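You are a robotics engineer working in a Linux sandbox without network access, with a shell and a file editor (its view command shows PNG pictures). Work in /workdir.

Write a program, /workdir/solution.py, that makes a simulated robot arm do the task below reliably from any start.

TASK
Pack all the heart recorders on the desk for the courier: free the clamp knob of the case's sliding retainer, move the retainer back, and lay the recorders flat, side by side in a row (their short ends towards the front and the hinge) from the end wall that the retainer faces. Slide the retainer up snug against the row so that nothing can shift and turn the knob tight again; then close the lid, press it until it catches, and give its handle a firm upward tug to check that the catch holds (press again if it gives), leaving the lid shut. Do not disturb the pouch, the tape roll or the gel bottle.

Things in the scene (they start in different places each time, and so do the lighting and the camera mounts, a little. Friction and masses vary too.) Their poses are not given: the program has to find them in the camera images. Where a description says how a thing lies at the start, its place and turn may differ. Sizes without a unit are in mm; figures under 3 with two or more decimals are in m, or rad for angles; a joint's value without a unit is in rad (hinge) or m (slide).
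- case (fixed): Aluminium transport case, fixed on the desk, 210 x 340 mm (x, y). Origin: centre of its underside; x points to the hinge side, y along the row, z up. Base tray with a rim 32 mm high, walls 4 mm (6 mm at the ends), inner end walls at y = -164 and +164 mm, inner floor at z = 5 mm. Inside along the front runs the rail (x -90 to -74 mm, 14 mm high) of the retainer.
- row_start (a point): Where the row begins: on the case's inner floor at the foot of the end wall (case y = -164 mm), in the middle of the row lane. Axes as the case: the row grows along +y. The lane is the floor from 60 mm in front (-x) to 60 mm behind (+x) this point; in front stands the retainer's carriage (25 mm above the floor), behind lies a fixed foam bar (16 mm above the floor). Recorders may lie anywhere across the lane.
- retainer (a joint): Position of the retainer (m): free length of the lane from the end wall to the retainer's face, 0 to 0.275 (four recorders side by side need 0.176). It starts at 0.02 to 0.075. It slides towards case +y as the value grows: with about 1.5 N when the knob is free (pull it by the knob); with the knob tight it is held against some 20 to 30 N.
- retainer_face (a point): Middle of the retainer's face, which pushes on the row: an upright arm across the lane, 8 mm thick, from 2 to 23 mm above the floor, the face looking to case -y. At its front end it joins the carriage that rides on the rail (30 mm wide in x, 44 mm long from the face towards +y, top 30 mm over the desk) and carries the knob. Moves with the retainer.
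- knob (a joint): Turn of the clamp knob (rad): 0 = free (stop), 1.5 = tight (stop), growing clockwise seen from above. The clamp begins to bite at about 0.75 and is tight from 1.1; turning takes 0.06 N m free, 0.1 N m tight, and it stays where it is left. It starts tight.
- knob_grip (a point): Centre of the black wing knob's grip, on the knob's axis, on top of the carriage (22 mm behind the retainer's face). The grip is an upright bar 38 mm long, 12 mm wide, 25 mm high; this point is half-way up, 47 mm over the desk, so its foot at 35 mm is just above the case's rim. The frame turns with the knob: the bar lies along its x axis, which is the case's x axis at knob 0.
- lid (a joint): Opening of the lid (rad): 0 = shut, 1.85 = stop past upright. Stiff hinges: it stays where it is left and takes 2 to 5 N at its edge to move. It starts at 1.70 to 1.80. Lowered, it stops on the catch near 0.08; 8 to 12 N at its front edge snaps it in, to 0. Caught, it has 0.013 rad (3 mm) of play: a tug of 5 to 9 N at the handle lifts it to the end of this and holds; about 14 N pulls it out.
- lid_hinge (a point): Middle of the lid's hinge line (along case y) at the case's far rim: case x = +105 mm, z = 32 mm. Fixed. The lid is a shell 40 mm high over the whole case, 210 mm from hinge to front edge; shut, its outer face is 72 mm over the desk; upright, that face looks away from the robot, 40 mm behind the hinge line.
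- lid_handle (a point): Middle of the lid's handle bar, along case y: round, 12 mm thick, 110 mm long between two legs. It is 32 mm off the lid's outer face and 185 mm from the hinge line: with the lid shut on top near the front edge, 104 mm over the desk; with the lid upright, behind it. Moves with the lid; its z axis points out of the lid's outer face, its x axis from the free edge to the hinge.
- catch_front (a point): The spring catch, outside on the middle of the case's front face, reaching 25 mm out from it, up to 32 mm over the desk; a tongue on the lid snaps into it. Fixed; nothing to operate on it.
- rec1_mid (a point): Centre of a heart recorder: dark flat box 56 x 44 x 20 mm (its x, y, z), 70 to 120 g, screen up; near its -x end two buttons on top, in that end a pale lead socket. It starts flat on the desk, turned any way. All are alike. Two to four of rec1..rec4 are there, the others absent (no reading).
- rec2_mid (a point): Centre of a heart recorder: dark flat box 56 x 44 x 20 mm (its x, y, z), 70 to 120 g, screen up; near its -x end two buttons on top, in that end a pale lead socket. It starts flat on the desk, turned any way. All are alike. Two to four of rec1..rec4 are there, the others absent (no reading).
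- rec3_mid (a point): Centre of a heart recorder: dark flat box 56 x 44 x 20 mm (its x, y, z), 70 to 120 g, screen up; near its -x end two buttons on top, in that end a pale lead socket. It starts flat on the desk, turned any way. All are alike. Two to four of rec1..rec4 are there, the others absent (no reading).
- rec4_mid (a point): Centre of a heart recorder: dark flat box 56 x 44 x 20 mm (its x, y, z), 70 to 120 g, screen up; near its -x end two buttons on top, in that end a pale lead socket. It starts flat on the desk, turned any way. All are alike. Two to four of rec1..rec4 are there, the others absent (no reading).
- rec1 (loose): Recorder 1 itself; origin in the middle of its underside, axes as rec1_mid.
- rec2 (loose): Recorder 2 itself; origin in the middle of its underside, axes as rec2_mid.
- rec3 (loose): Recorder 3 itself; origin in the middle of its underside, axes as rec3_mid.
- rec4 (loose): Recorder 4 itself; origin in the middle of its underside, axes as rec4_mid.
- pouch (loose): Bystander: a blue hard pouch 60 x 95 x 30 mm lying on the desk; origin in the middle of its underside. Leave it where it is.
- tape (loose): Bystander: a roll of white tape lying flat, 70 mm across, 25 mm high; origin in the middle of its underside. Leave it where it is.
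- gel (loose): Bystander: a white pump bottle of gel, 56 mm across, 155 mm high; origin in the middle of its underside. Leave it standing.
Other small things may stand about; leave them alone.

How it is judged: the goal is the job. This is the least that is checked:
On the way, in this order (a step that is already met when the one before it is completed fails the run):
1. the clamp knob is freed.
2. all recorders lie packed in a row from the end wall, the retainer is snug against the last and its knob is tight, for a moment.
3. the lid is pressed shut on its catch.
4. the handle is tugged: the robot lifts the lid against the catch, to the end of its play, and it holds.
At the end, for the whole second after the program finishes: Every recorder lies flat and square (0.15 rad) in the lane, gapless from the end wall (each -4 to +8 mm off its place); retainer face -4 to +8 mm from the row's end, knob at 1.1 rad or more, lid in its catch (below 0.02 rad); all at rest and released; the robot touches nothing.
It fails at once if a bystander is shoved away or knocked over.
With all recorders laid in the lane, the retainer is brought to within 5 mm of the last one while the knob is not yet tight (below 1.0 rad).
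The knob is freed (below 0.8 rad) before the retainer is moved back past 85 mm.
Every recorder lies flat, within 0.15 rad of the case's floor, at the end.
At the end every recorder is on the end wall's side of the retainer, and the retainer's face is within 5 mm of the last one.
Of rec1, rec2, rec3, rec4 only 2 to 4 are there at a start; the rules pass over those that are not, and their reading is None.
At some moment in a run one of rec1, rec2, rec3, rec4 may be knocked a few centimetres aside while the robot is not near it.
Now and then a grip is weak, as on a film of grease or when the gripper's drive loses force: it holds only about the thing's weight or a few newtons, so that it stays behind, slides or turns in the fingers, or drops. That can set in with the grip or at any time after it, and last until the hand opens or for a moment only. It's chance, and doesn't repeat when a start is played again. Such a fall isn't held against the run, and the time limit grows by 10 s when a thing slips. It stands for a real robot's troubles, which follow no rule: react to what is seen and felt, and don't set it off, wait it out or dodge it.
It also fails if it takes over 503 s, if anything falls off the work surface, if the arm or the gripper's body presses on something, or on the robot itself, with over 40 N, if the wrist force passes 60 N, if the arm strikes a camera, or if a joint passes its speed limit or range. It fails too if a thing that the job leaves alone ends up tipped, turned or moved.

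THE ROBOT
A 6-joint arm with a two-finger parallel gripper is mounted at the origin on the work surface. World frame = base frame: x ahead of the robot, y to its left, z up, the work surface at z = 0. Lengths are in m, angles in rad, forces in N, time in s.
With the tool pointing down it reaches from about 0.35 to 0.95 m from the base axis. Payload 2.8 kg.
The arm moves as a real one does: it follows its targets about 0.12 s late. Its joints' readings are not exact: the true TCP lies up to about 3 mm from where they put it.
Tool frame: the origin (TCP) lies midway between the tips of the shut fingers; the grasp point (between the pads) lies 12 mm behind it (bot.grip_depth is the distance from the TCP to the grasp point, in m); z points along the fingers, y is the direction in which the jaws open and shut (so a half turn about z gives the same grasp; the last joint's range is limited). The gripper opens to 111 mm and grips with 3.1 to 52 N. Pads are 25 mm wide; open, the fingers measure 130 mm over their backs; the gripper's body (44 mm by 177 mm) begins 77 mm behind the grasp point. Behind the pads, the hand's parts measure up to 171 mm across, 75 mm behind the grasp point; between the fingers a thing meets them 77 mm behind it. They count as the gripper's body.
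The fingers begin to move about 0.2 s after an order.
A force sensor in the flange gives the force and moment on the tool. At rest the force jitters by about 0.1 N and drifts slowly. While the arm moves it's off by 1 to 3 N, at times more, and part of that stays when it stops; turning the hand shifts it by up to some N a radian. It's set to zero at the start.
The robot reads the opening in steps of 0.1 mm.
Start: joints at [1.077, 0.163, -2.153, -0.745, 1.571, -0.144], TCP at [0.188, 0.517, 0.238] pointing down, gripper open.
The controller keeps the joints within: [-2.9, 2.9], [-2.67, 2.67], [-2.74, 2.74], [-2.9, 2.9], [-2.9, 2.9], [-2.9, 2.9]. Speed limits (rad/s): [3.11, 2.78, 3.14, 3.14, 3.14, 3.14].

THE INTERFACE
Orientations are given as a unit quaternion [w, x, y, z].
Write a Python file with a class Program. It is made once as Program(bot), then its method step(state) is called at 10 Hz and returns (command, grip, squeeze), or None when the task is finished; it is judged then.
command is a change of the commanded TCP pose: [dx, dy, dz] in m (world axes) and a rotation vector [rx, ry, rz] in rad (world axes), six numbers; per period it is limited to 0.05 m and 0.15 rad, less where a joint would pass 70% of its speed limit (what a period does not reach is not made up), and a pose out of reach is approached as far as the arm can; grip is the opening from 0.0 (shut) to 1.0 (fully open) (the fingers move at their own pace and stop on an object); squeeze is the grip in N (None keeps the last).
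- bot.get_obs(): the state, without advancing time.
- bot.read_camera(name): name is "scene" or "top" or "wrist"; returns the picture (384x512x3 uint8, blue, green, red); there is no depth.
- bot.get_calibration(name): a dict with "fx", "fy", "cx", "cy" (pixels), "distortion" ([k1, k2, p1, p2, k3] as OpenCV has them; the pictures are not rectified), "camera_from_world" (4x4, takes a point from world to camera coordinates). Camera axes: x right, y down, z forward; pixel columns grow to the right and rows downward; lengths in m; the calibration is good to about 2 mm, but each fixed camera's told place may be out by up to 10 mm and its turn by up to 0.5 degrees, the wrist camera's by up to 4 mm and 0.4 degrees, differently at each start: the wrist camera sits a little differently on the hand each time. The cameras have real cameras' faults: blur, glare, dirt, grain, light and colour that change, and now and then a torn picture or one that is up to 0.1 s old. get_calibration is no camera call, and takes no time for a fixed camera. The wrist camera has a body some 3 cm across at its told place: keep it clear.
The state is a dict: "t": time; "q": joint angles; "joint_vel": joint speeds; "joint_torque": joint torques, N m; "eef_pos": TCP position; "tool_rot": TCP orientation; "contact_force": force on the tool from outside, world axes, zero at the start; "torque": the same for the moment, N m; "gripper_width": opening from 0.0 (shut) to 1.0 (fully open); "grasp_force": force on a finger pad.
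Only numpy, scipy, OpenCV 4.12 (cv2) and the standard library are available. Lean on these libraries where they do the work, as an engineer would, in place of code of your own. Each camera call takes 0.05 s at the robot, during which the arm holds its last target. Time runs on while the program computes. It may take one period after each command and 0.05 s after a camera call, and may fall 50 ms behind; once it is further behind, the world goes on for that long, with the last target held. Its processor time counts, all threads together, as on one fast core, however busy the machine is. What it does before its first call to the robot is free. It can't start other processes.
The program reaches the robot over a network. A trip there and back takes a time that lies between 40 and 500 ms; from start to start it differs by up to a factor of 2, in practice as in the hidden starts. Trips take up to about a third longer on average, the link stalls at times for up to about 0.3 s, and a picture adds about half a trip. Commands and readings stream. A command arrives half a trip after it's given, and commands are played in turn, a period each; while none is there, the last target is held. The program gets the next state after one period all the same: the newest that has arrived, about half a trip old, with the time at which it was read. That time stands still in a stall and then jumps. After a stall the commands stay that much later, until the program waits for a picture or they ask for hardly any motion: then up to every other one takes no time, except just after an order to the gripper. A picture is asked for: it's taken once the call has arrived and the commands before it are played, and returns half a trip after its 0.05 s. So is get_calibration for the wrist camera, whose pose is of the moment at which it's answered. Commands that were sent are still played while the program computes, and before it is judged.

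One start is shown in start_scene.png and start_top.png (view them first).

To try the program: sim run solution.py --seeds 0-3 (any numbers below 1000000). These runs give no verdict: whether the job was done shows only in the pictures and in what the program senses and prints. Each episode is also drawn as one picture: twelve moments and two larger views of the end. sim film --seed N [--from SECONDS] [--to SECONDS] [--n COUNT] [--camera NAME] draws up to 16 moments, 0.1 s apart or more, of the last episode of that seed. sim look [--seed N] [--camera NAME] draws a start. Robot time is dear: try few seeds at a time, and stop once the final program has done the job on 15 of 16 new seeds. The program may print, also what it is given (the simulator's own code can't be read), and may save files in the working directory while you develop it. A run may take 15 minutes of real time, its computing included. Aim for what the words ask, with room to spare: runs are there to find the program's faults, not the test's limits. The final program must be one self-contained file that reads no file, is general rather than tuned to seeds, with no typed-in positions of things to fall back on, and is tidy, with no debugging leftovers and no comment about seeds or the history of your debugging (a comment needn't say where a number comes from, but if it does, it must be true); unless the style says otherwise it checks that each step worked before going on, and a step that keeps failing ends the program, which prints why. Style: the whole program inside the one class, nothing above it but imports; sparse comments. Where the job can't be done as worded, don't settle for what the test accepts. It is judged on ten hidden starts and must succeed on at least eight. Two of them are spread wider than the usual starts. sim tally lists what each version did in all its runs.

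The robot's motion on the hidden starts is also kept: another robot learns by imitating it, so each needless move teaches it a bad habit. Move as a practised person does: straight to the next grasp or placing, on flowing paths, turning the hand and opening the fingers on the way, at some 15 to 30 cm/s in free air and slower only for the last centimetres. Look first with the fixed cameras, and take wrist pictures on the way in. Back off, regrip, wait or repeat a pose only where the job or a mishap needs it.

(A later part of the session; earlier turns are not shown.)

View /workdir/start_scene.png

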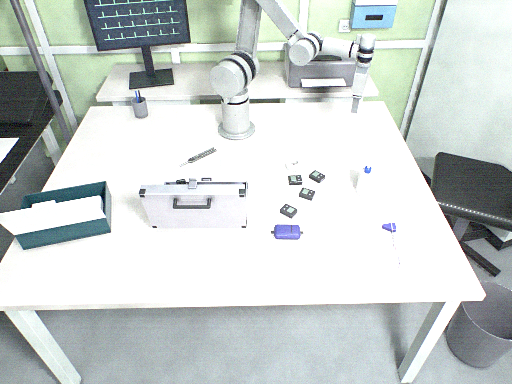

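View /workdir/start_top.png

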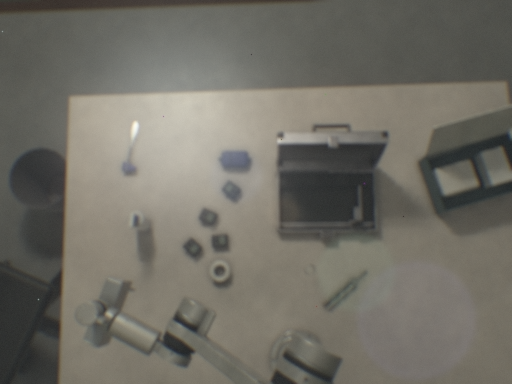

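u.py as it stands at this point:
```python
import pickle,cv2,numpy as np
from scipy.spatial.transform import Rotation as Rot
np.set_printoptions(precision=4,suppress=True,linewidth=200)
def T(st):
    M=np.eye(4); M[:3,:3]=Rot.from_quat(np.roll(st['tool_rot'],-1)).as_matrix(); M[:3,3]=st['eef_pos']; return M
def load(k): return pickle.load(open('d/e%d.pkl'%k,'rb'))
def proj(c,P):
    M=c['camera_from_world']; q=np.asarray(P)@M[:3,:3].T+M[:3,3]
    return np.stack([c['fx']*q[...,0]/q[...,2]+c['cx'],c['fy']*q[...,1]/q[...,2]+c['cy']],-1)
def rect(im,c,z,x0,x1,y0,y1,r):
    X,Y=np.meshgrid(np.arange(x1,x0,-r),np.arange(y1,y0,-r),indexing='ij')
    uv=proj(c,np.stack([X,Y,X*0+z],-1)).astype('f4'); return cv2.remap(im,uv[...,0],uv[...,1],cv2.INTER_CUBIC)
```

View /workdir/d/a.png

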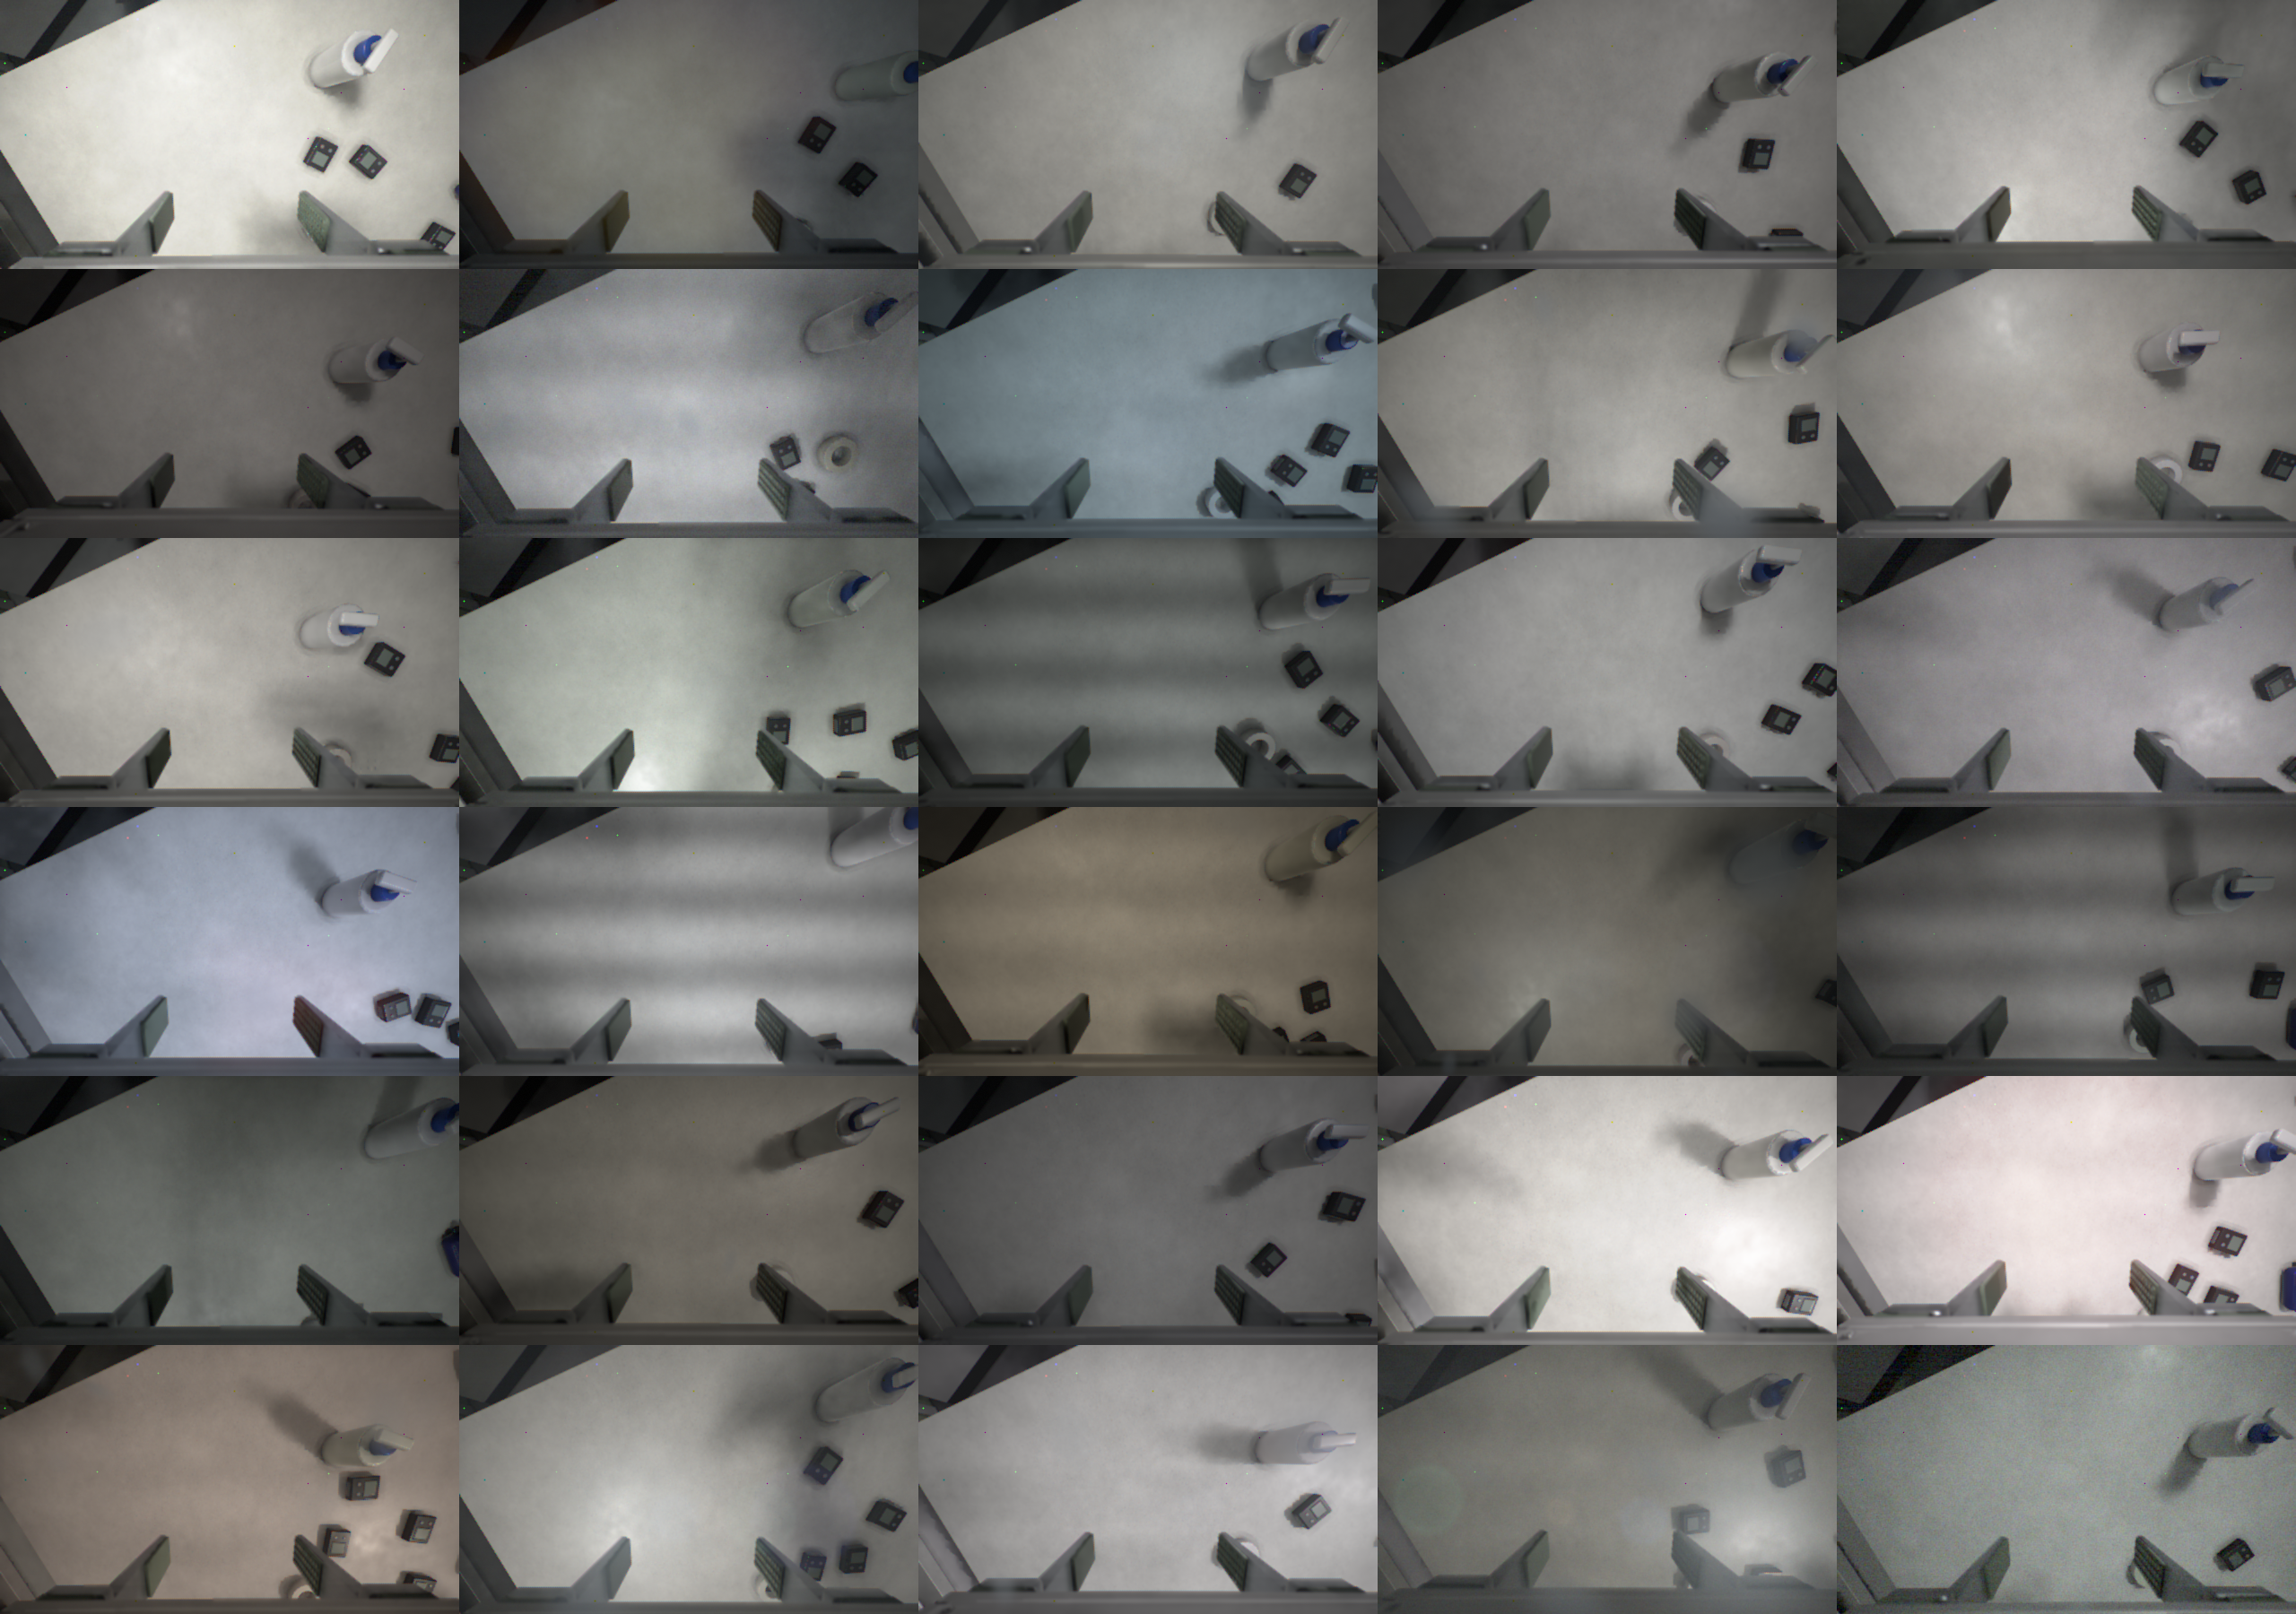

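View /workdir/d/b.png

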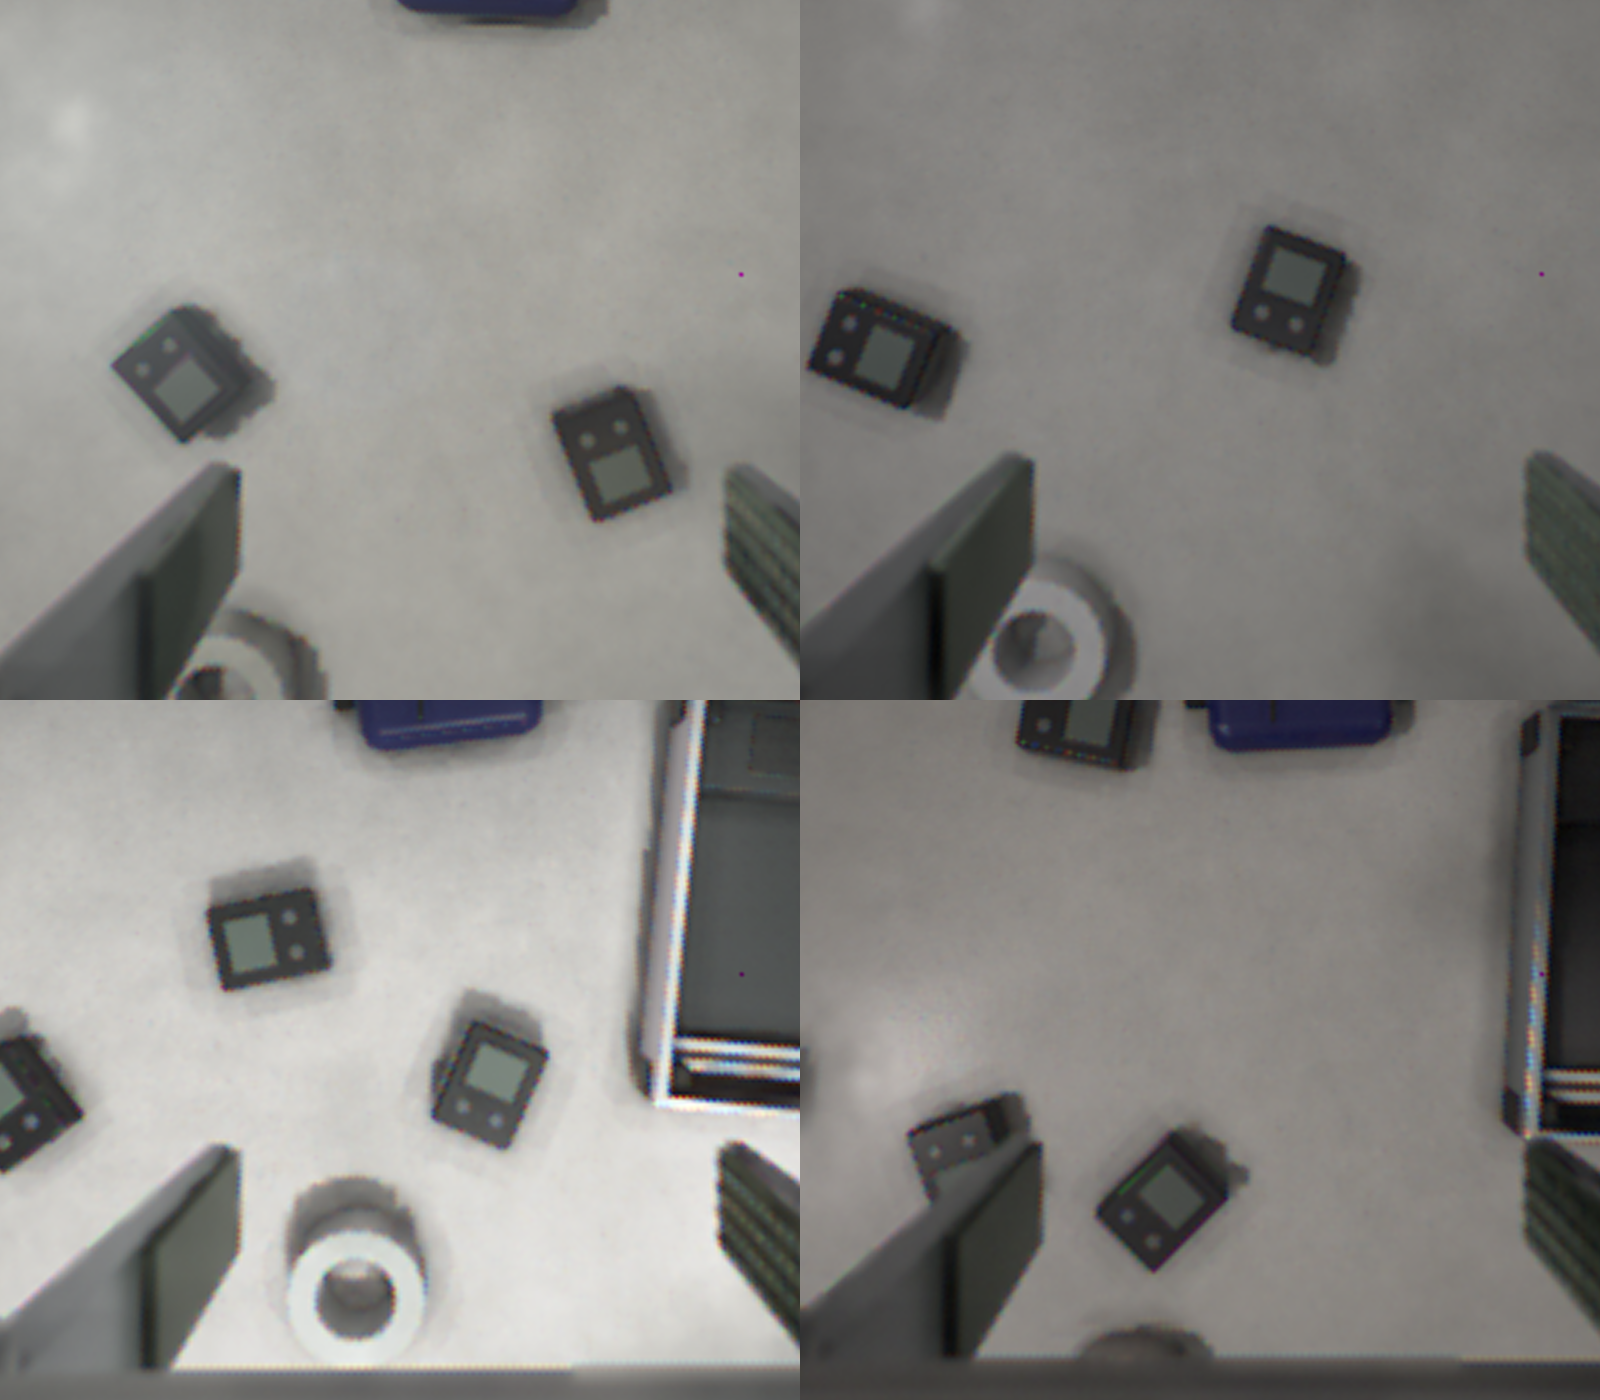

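```bash
cd /workdir; cat > per.py <<'E'
import cv2
import numpy as np
from scipy.optimize import least_squares
from scipy.spatial.transform import Rotation
from types import SimpleNamespace

class P:
    @staticmethod
    def place(pose, points):
        """Points of a thing that lies at pose (x, y, yaw), in the parent frame."""
        points = np.array(points, float)
        c, s = np.cos(pose[2]), np.sin(pose[2])
        points[..., :2] = points[..., :2] @ [[c, s], [-s, c]] + pose[:2]
        return points

    @staticmethod
    def relative(pose, points):
        points = np.array(points, float)
        c, s = np.cos(pose[2]), np.sin(pose[2])
        points[..., :2] = (points[..., :2] - pose[:2]) @ [[c, -s], [s, c]]
        return points

    @staticmethod
    def make_view(image, lens, extrinsic):
        colour = np.log(image.astype(np.float32) + 10)
        grey = cv2.GaussianBlur(image.astype(np.float32).mean(2), (0, 0), 0.6)
        return SimpleNamespace(grey=grey, blue=colour[..., 0] - colour[..., 1], lens=lens, extrinsic=extrinsic)

    @staticmethod
    def project(view, points, extrinsic=None):
        m = view.extrinsic if extrinsic is None else extrinsic
        p = points @ m[:3, :3].T + m[:3, 3]
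        p = p[..., :2] / np.maximum(p[..., 2:], 1e-3)
        lens = view.lens
        p = p * (1 + lens["distortion"][0] * (p * p).sum(-1, keepdims=True))
        return p * [lens["fx"], lens["fy"]] + [lens["cx"], lens["cy"]]

    @staticmethod
    def sample(image, pixels):
        return cv2.remap(image, pixels.astype(np.float32), None, cv2.INTER_LINEAR,
                         borderMode=cv2.BORDER_CONSTANT, borderValue=np.nan)

    @staticmethod
    def grid(xs, ys, z):
        x, y = np.meshgrid(xs, ys, indexing="ij")
        return np.stack([x, y, np.full_like(x, z)], -1)

    @staticmethod
    def eye(view):
        return np.linalg.inv(view.extrinsic)[:3, 3]

    @staticmethod
    def in_box(points, half):
        return (np.abs(points[..., :2]) < half).all(-1)

    def flatten(self, view, cells, z, channel="grey"):
        flat = self.sample(getattr(view, channel), self.project(view, cells + [0, 0, z]))
        return np.nan_to_num(flat, nan=np.nanmedian(flat))

    def scan(self, flat, shade, reach, yaws, blur):
        """Best correlation with a painted pattern, and its yaw, for each cell of a flattened picture."""
        n = round(reach / self.CELL)
        fine = (np.arange(4 * n + 2) - 2 * n - 0.5) * self.CELL / 2
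        window = self.grid(fine, fine, 0)
        padded = cv2.copyMakeBorder(flat, n, n, n, n, cv2.BORDER_REPLICATE)
        scores = []
        for yaw in yaws:
            pattern = shade(self.relative([0, 0, yaw], window)).astype(np.float32)
            pattern = cv2.resize(pattern, (2 * n + 1, 2 * n + 1), interpolation=cv2.INTER_AREA)
            pattern = cv2.GaussianBlur(pattern, (0, 0), blur)
            scores.append(cv2.matchTemplate(padded, pattern, cv2.TM_CCOEFF_NORMED))
        return np.max(scores, 0), np.asarray(yaws)[np.argmax(scores, 0)]
    CELL=0.004
E
cat > t2.py <<'E'
from u import *
from per import *
import time
p=P()
cells=p.grid(np.arange(0.22,0.92,p.CELL),np.arange(-0.62,0.72,p.CELL),0)
out=[]
for k in range(30):
    o=pickle.load(open('d/s%d.pkl'%k,'rb'))
    top,sc=[p.make_view(o[n][0],o[n+'_c'],o[n+'_c']['camera_from_world']) for n in ('top','scene')]
    t0=time.process_time()
    ft=p.flatten(top,cells,0.018); fs=p.flatten(sc,cells,0.012)
    def case(q):
        x,y=q[...,0],abs(q[...,1])
        v=np.where((x>-0.105)&(y<0.17),-1.,1.)
        v[(x>0.09)|(x<-0.135)|(y>0.20)|((x>-0.06)&(y<0.12))]=0
        v[(x>-0.105)&(x<-0.07)&(y<0.17)]=-0.3
        v[(x>-0.06)&(y<0.12)&(x<0.09)]=-1
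        return v
    s,a=p.scan(np.log(ft+10),case,0.2,np.arange(-0.4,0.41,0.04),1)
    i=np.unravel_index(s.argmax(),s.shape); C=np.r_[cells[i][:2],a[i]]
    s2=s.copy(); s2[np.linalg.norm(cells-cells[i],axis=-1)<0.1]=0
    print(k,'case',C,s[i],s2.max())
    rec=lambda q: 1-p.in_box(q,[.028,.022])+0.35*p.in_box(q,[.013,.013])
    yaws=np.arange(12)*np.pi/12
    st,at=p.scan(ft,rec,0.04,yaws,1.2); ss,as_=p.scan(fs,lambda q: 1-p.in_box(q,[.031,.025])+0.25*p.in_box(q,[.013,.013]),0.044,yaws,1.0)
    ker=cv2.getStructuringElement(cv2.MORPH_ELLIPSE,(13,13))
    ssd=cv2.dilate(ss,ker); tot=(st+ssd)/2
    bl=p.flatten(sc,cells,0.02,'blue')
    L=[]
    for j in range(6):
        i=np.unravel_index(tot.argmax(),s.shape); L.append('(%.2f %.2f: %.2f %.2f)'%(*cells[i][:2],st[i],ssd[i])); tot[np.linalg.norm(cells-cells[i],axis=-1)<0.045]=0
    print('   ',*L)
    blt=p.flatten(top,cells,0.025,'blue')
    pou=lambda q:p.in_box(q,[.032,.048])*1.
    sp,ap=p.scan(blt,pou,0.064,yaws,1.2); sp2,_=p.scan(bl,pou,0.064,yaws,1.2); tot=(sp+cv2.dilate(sp2,ker))/2
    i=np.unravel_index(tot.argmax(),s.shape); pp=cells[i]; s1=tot[i]; tot[np.linalg.norm(cells-cells[i],axis=-1)<0.08]=0
    def tape(q):
        r=np.linalg.norm(q,axis=-1); return (r>.02)*(r<.035)*1.+(r>0.044)*0.4
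    stp,_=p.scan(ft,tape,0.044,[0],1.0); stp2,_=p.scan(p.flatten(sc,cells,0.025),tape,0.044,[0],0.7); tt=(stp+cv2.dilate(stp2,ker))/2
    j=np.unravel_index(tt.argmax(),s.shape); s3=tt[j]; tt[np.linalg.norm(cells-cells[j],axis=-1)<0.05]=0
    print('    pouch',pp[:2],'%.2f %.2f'%(s1,tot.max()),'tape',cells[j][:2],'%.2f %.2f'%(s3,tt.max()))
    dot=lambda q:(np.linalg.norm(q,axis=-1)<0.014)*1.
    def capmap(v):
        b=p.flatten(v,cells,0.13,'blue'); return cv2.GaussianBlur(b,(0,0),2)-cv2.GaussianBlur(b,(0,0),6)
    g1,_=p.scan(p.flatten(sc,cells,0.13,'blue'),dot,0.032,[0],1); g2,_=p.scan(p.flatten(top,cells,0.13,'blue'),dot,0.032,[0],1); tt=(g1*2+cv2.dilate(g2,ker))/3
    j=np.unravel_index(tt.argmax(),s.shape); s3=tt[j]; tt[np.linalg.norm(cells-cells[j],axis=-1)<0.05]=0
    print('    gel',cells[j][:2],'%.2f (%.2f) %.2f'%(s3,g1[j],tt.max()),cells[np.unravel_index(tt.argmax(),s.shape)][:2],time.process_time()-t0)
E
python3 t2.py
```

```text
0 case [ 0.508 -0.196 -0.12 ] 0.6578407 0.46358168
    (0.46 0.41: 0.93 0.87) (0.37 0.45: 0.94 0.83) (0.57 0.18: 0.90 0.87) (0.68 0.57: 0.87 0.78) (0.44 0.55: 0.82 0.69) (0.24 -0.16: 0.62 0.71)
    pouch [0.664 0.252] 0.89 0.58 tape [0.332 0.316] 0.26 0.26
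    gel [0.396 0.604] 0.78 (0.76) 0.64 [0.412 0.672] 0.2930540039999998
1 case [ 0.484 -0.172  0.08 ] 0.6647416 0.5211803
    (0.44 0.14: 0.94 0.86) (0.44 0.47: 0.91 0.84) (0.50 0.36: 0.92 0.83) (0.67 0.58: 0.85 0.73) (0.56 0.52: 0.73 0.72) (0.64 -0.04: 0.67 0.67)
    pouch [0.7   0.244] 0.86 0.61 tape [ 0.556 -0.536] 0.29 0.27
    gel [0.536 0.524] 0.73 (0.72) 0.55 [0.788 0.5  ] 0.2766023919999998
2 case [ 0.5   -0.192 -0.12 ] 0.65600795 0.42926878
    (0.44 0.14: 0.95 0.92) (0.48 0.36: 0.93 0.91) (0.68 0.57: 0.87 0.85) (0.43 0.55: 0.83 0.71) (0.69 0.18: 0.75 0.64) (0.27 0.57: 0.69 0.69)
    pouch [0.688 0.208] 0.83 0.53 tape [0.316 0.348] 0.36 0.31
    gel [0.452 0.6  ] 0.73 (0.81) 0.59 [0.7   0.524] 0.2775373569999997
3 case [ 0.532 -0.24   0.04 ] 0.6254918 0.42933849
    (0.47 0.40: 0.93 0.92) (0.50 0.19: 0.91 0.92) (0.66 0.56: 0.73 0.82) (0.40 0.51: 0.76 0.74) (0.71 0.18: 0.71 0.66) (0.37 -0.25: 0.62 0.68)
    pouch [0.72  0.208] 0.93 0.62 tape [0.332 0.324] 0.61 0.31
    gel [0.468 0.54 ] 0.77 (0.80) 0.70 [0.776 0.512] 0.2708504829999998
4 case [ 0.532 -0.052 -0.12 ] 0.5846419 0.5055081
    (0.52 0.32: 0.97 0.89) (0.45 0.20: 0.96 0.86) (0.44 0.45: 0.95 0.86) (0.66 0.57: 0.86 0.84) (0.65 0.24: 0.76 0.68) (0.43 0.58: 0.71 0.67)
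    pouch [0.652 0.224] 0.92 0.62 tape [0.344 0.272] 0.38 0.27
    gel [0.408 0.556] 0.78 (0.76) 0.67 [0.76  0.512] 0.20580702499999992
5 case [ 0.524 -0.088 -0.04 ] 0.660593 0.44471997
    (0.64 0.30: 0.96 0.90) (0.39 0.26: 0.95 0.89) (0.41 0.36: 0.95 0.88) (0.67 0.56: 0.87 0.84) (0.45 0.48: 0.85 0.75) (0.75 -0.44: 0.76 0.76)
    pouch [0.652 0.196] 0.91 0.53 tape [ 0.356 -0.556] 0.31 0.30
    gel [0.436 0.524] 0.83 (0.80) 0.59 [0.772 0.5  ] 0.18990879400000038
6 case [ 0.5   -0.196 -0.04 ] 0.651435 0.5498665
    (0.36 0.28: 0.96 0.88) (0.36 0.38: 0.96 0.84) (0.66 0.56: 0.89 0.82) (0.49 0.59: 0.70 0.70) (0.58 0.26: 0.78 0.61) (0.69 0.26: 0.68 0.70)
    pouch [0.688 0.24 ] 0.89 0.52 tape [ 0.264 -0.336] 0.29 0.29
    gel [0.484 0.568] 0.79 (0.79) 0.62 [0.776 0.508] 0.20042354799999984
7 case [ 0.516 -0.184 -0.08 ] 0.68727833 0.42919746
    (0.58 0.24: 0.94 0.93) (0.53 0.35: 0.92 0.91) (0.39 0.25: 0.92 0.89) (0.44 0.32: 0.91 0.88) (0.67 0.57: 0.92 0.86) (0.42 0.54: 0.80 0.67)
    pouch [0.712 0.24 ] 0.93 0.64 tape [0.292 0.304] 0.51 0.32
    gel [0.476 0.548] 0.85 (0.83) 0.68 [0.768 0.516] 0.22906692000000017
8 case [ 0.508 -0.156  0.04 ] 0.7037033 0.43520427
    (0.56 0.37: 0.97 0.90) (0.55 0.15: 0.93 0.91) (0.38 0.36: 0.91 0.86) (0.68 0.57: 0.89 0.86) (0.29 -0.05: 0.82 0.57) (0.66 -0.02: 0.74 0.62)
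    pouch [0.688 0.268] 0.94 0.54 tape [0.3   0.292] 0.51 0.26
    gel [0.48  0.044] 0.76 (1.00) 0.73 [0.504 0.52 ] 0.237359423
9 case [ 0.508 -0.148 -0.   ] 0.6327 0.40886647
    (0.46 0.14: 0.94 0.89) (0.60 0.28: 0.95 0.88) (0.45 0.35: 0.94 0.87) (0.68 0.57: 0.88 0.81) (0.42 0.53: 0.86 0.76) (0.30 0.27: 0.75 0.69)
    pouch [0.692 0.244] 0.93 0.55 tape [0.36  0.352] 0.51 0.28
    gel [0.396 0.572] 0.82 (0.81) 0.65 [0.772 0.524] 0.23178647099999994
10 case [ 0.476 -0.24  -0.08 ] 0.62606853 0.5394593
    (0.64 0.13: 0.95 0.88) (0.60 0.24: 0.94 0.87) (0.50 0.47: 0.93 0.82) (0.68 0.57: 0.89 0.72) (0.43 0.54: 0.80 0.79) (0.36 -0.23: 0.62 0.82)
    pouch [0.716 0.248] 0.90 0.62 tape [0.356 0.308] 0.35 0.34
    gel [0.404 0.568] 0.80 (0.77) 0.64 [0.796 0.436] 0.22830315399999979
11 case [ 0.468 -0.212 -0.12 ] 0.7269054 0.49961254
    (0.32 0.38: 0.95 0.92) (0.59 0.25: 0.97 0.88) (0.44 0.20: 0.97 0.87) (0.47 0.35: 0.95 0.85) (0.66 0.57: 0.87 0.85) (0.71 0.29: 0.73 0.61)
    pouch [0.7   0.268] 0.93 0.58 tape [0.312 0.228] 0.59 0.25
    gel [0.444 0.568] 0.82 (0.80) 0.69 [0.764 0.504] 0.22688182500000043
12 case [ 0.628 -0.08  -0.12 ] 0.51977396 0.50406486
    (0.43 0.26: 0.94 0.91) (0.55 0.33: 0.94 0.89) (0.49 0.46: 0.93 0.90) (0.67 0.58: 0.89 0.87) (0.58 0.68: 0.76 0.73) (0.26 0.18: 0.69 0.79)
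    pouch [0.656 0.22 ] 0.95 0.61 tape [0.376 0.34 ] 0.68 0.32
    gel [0.488 0.556] 0.73 (0.71) 0.69 [0.788 0.508] 0.28939503699999936
13 case [ 0.528 -0.12  -0.08 ] 0.6286168 0.46127385
    (0.64 0.18: 0.94 0.94) (0.52 0.34: 0.95 0.92) (0.61 0.40: 0.94 0.92) (0.68 0.58: 0.87 0.84) (0.44 0.57: 0.86 0.76) (0.30 -0.06: 0.70 0.67)
    pouch [0.7   0.304] 0.94 0.50 tape [0.368 0.34 ] 0.36 0.33
    gel [0.452 0.6  ] 0.83 (0.80) 0.67 [0.776 0.516] 0.25571001999999954
14 case [ 0.508 -0.22   0.12 ] 0.57041156 0.50526273
    (0.58 0.40: 0.95 0.95) (0.62 0.18: 0.94 0.95) (0.66 0.58: 0.91 0.86) (0.72 0.25: 0.67 0.66) (0.28 -0.04: 0.59 0.69) (0.37 0.63: 0.61 0.65)
    pouch [0.72  0.232] 0.93 0.52 tape [0.34 0.34] 0.52 0.30
    gel [0.44  0.572] 0.81 (0.80) 0.65 [0.772 0.516] 0.2854552699999999
15 case [ 0.608 -0.192 -0.16 ] 0.5942148 0.4039756
    (0.63 0.21: 0.96 0.91) (0.49 0.32: 0.96 0.89) (0.56 0.28: 0.94 0.88) (0.66 0.58: 0.92 0.88) (0.29 -0.04: 0.76 0.73) (0.56 0.68: 0.73 0.72)
    pouch [0.736 0.196] 0.94 0.55 tape [0.356 0.252] 0.50 0.26
    gel [0.444 0.544] 0.81 (0.79) 0.65 [0.78  0.512] 0.284134742
16 case [ 0.488 -0.216 -0.   ] 0.51165843 0.47910455
    (0.42 0.22: 0.92 0.86) (0.49 0.10: 0.89 0.86) (0.67 0.56: 0.88 0.84) (0.37 -0.20: 0.75 0.76) (0.53 0.66: 0.72 0.64) (0.65 0.25: 0.70 0.60)
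    pouch [0.644 0.228] 0.94 0.54 tape [0.328 0.276] 0.60 0.35
    gel [0.548 0.596] 0.76 (0.80) 0.69 [0.784 0.516] 0.28061353899999997
17 case [ 0.508 -0.136 -0.   ] 0.7044648 0.44260913
    (0.48 0.33: 0.95 0.88) (0.47 0.22: 0.93 0.88) (0.38 0.26: 0.91 0.87) (0.66 0.58: 0.86 0.83) (0.48 0.56: 0.78 0.71) (0.24 0.58: 0.59 0.78)
    pouch [0.668 0.192] 0.93 0.59 tape [ 0.552 -0.54 ] 0.34 0.28
    gel [0.776 0.516] 0.67 (0.72) 0.64 [0.484 0.584] 0.29556254400000004
18 case [ 0.48  -0.196 -0.12 ] 0.663884 0.4921985
    (0.62 0.30: 0.94 0.92) (0.44 0.12: 0.94 0.84) (0.67 0.58: 0.83 0.80) (0.52 0.07: 0.70 0.67) (0.74 0.21: 0.68 0.69) (0.51 0.62: 0.69 0.67)
    pouch [0.736 0.196] 0.92 0.65 tape [0.308 0.264] 0.44 0.30
    gel [0.512 0.584] 0.79 (0.78) 0.68 [0.788 0.516] 0.2768996029999995
19 case [ 0.516 -0.14  -0.08 ] 0.49594697 0.48717293
    (0.58 0.34: 0.94 0.89) (0.36 0.41: 0.95 0.88) (0.67 0.58: 0.88 0.85) (0.45 0.64: 0.85 0.68) (0.29 0.15: 0.76 0.70) (0.65 0.24: 0.74 0.61)
    pouch [0.644 0.22 ] 0.93 0.53 tape [0.308 0.32 ] 0.61 0.35
    gel [0.448 0.54 ] 0.82 (0.81) 0.65 [0.768 0.508] 0.23720797799999982
20 case [ 0.52 -0.12 -0.  ] 0.6897422 0.47179568
    (0.54 0.15: 0.96 0.90) (0.68 0.17: 0.94 0.90) (0.38 0.22: 0.94 0.86) (0.66 0.56: 0.88 0.84) (0.29 -0.06: 0.75 0.73) (0.56 0.63: 0.75 0.60)
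    pouch [0.624 0.3  ] 0.94 0.69 tape [0.288 0.216] 0.72 0.28
    gel [0.528 0.556] 0.78 (0.81) 0.74 [0.78  0.504] 0.2330457560000001
21 case [ 0.596 -0.208 -0.2  ] 0.6267409 0.5487275
    (0.57 0.43: 0.95 0.93) (0.62 0.23: 0.93 0.94) (0.60 0.10: 0.93 0.93) (0.45 0.14: 0.94 0.91) (0.68 0.58: 0.89 0.84) (0.40 0.60: 0.80 0.71)
    pouch [0.724 0.2  ] 0.92 0.66 tape [0.336 0.364] 0.61 0.30
    gel [0.46 0.58] 0.82 (0.82) 0.68 [0.768 0.52 ] 0.2758281809999996
22 case [ 0.5 -0.2 -0. ] 0.6318988 0.4788569
    (0.40 0.37: 0.93 0.93) (0.56 0.42: 0.92 0.93) (0.56 0.14: 0.92 0.92) (0.36 0.23: 0.91 0.91) (0.41 0.54: 0.81 0.73) (0.65 0.56: 0.66 0.84)
    pouch [0.664 0.248] 0.85 0.61 tape [0.78  0.636] 0.27 0.25
    gel [0.464 0.56 ] 0.85 (0.83) 0.65 [0.76 0.52] 0.2743481660000002
23 case [ 0.508 -0.16  -0.04 ] 0.6511589 0.47772703
    (0.38 0.20: 0.96 0.90) (0.53 0.22: 0.94 0.90) (0.67 0.56: 0.89 0.83) (0.28 -0.06: 0.72 0.67) (0.68 0.23: 0.70 0.65) (0.40 -0.23: 0.52 0.78)
    pouch [0.684 0.208] 0.95 0.58 tape [0.332 0.324] 0.69 0.34
    gel [0.476 0.544] 0.80 (0.80) 0.64 [0.776 0.512] 0.22807646900000034
24 case [ 0.464 -0.208 -0.04 ] 0.58177435 0.49088672
    (0.45 0.26: 0.94 0.92) (0.46 0.15: 0.95 0.90) (0.38 0.34: 0.95 0.90) (0.48 0.38: 0.93 0.90) (0.66 0.58: 0.88 0.83) (0.47 0.50: 0.78 0.70)
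    pouch [0.616 0.236] 0.93 0.55 tape [0.3   0.272] 0.56 0.31
    gel [0.5   0.524] 0.68 (0.69) 0.60 [0.776 0.516] 0.2730030509999999
25 case [ 0.484 -0.132 -0.04 ] 0.5543903 0.46120661
    (0.52 0.19: 0.94 0.90) (0.53 0.32: 0.93 0.90) (0.44 0.44: 0.91 0.89) (0.36 0.35: 0.91 0.89) (0.65 0.57: 0.90 0.85) (0.28 -0.05: 0.67 0.67)
    pouch [0.656 0.208] 0.94 0.58 tape [0.272 0.256] 0.67 0.29
    gel [0.436 0.52 ] 0.70 (0.76) 0.65 [0.776 0.508] 0.2617268880000001
26 case [ 0.508 -0.116  0.04 ] 0.6674424 0.5008131
    (0.48 0.28: 0.96 0.93) (0.55 0.35: 0.95 0.88) (0.45 0.49: 0.92 0.88) (0.39 0.30: 0.93 0.86) (0.66 0.57: 0.89 0.83) (0.69 0.26: 0.68 0.68)
    pouch [0.684 0.236] 0.85 0.58 tape [0.292 0.288] 0.44 0.36
    gel [0.512 0.58 ] 0.75 (0.74) 0.67 [0.78  0.512] 0.27672834900000076
27 case [ 0.516 -0.22  -0.04 ] 0.7294093 0.43780512
    (0.49 0.37: 0.92 0.94) (0.66 0.25: 0.93 0.93) (0.26 -0.36: 0.78 0.77) (0.68 0.52: 0.78 0.74) (0.30 -0.06: 0.83 0.68) (0.68 0.08: 0.68 0.69)
    pouch [0.72  0.368] 0.93 0.63 tape [0.344 0.328] 0.64 0.30
    gel [0.468 0.52 ] 0.78 (0.77) 0.58 [0.744 0.092] 0.2426880699999998
28 case [ 0.536 -0.064 -0.04 ] 0.580837 0.45858243
    (0.46 0.24: 0.93 0.91) (0.53 0.46: 0.92 0.90) (0.34 0.42: 0.92 0.89) (0.66 0.59: 0.90 0.87) (0.57 0.72: 0.67 0.69) (0.78 0.57: 0.74 0.60)
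    pouch [0.672 0.232] 0.95 0.65 tape [0.32  0.276] 0.65 0.32
    gel [0.456 0.584] 0.79 (0.79) 0.67 [0.772 0.52 ] 0.22174361200000092
29 case [ 0.512 -0.108 -0.04 ] 0.5930421 0.57286656
    (0.48 0.28: 0.94 0.91) (0.42 0.19: 0.94 0.91) (0.66 0.57: 0.72 0.81) (0.43 0.48: 0.74 0.73) (0.66 0.20: 0.75 0.66) (0.72 0.56: 0.52 0.79)
    pouch [0.664 0.232] 0.94 0.60 tape [0.308 0.32 ] 0.35 0.28
    gel [0.504 0.512] 0.70 (0.85) 0.62 [0.784 0.512] 0.21145835500000132
```

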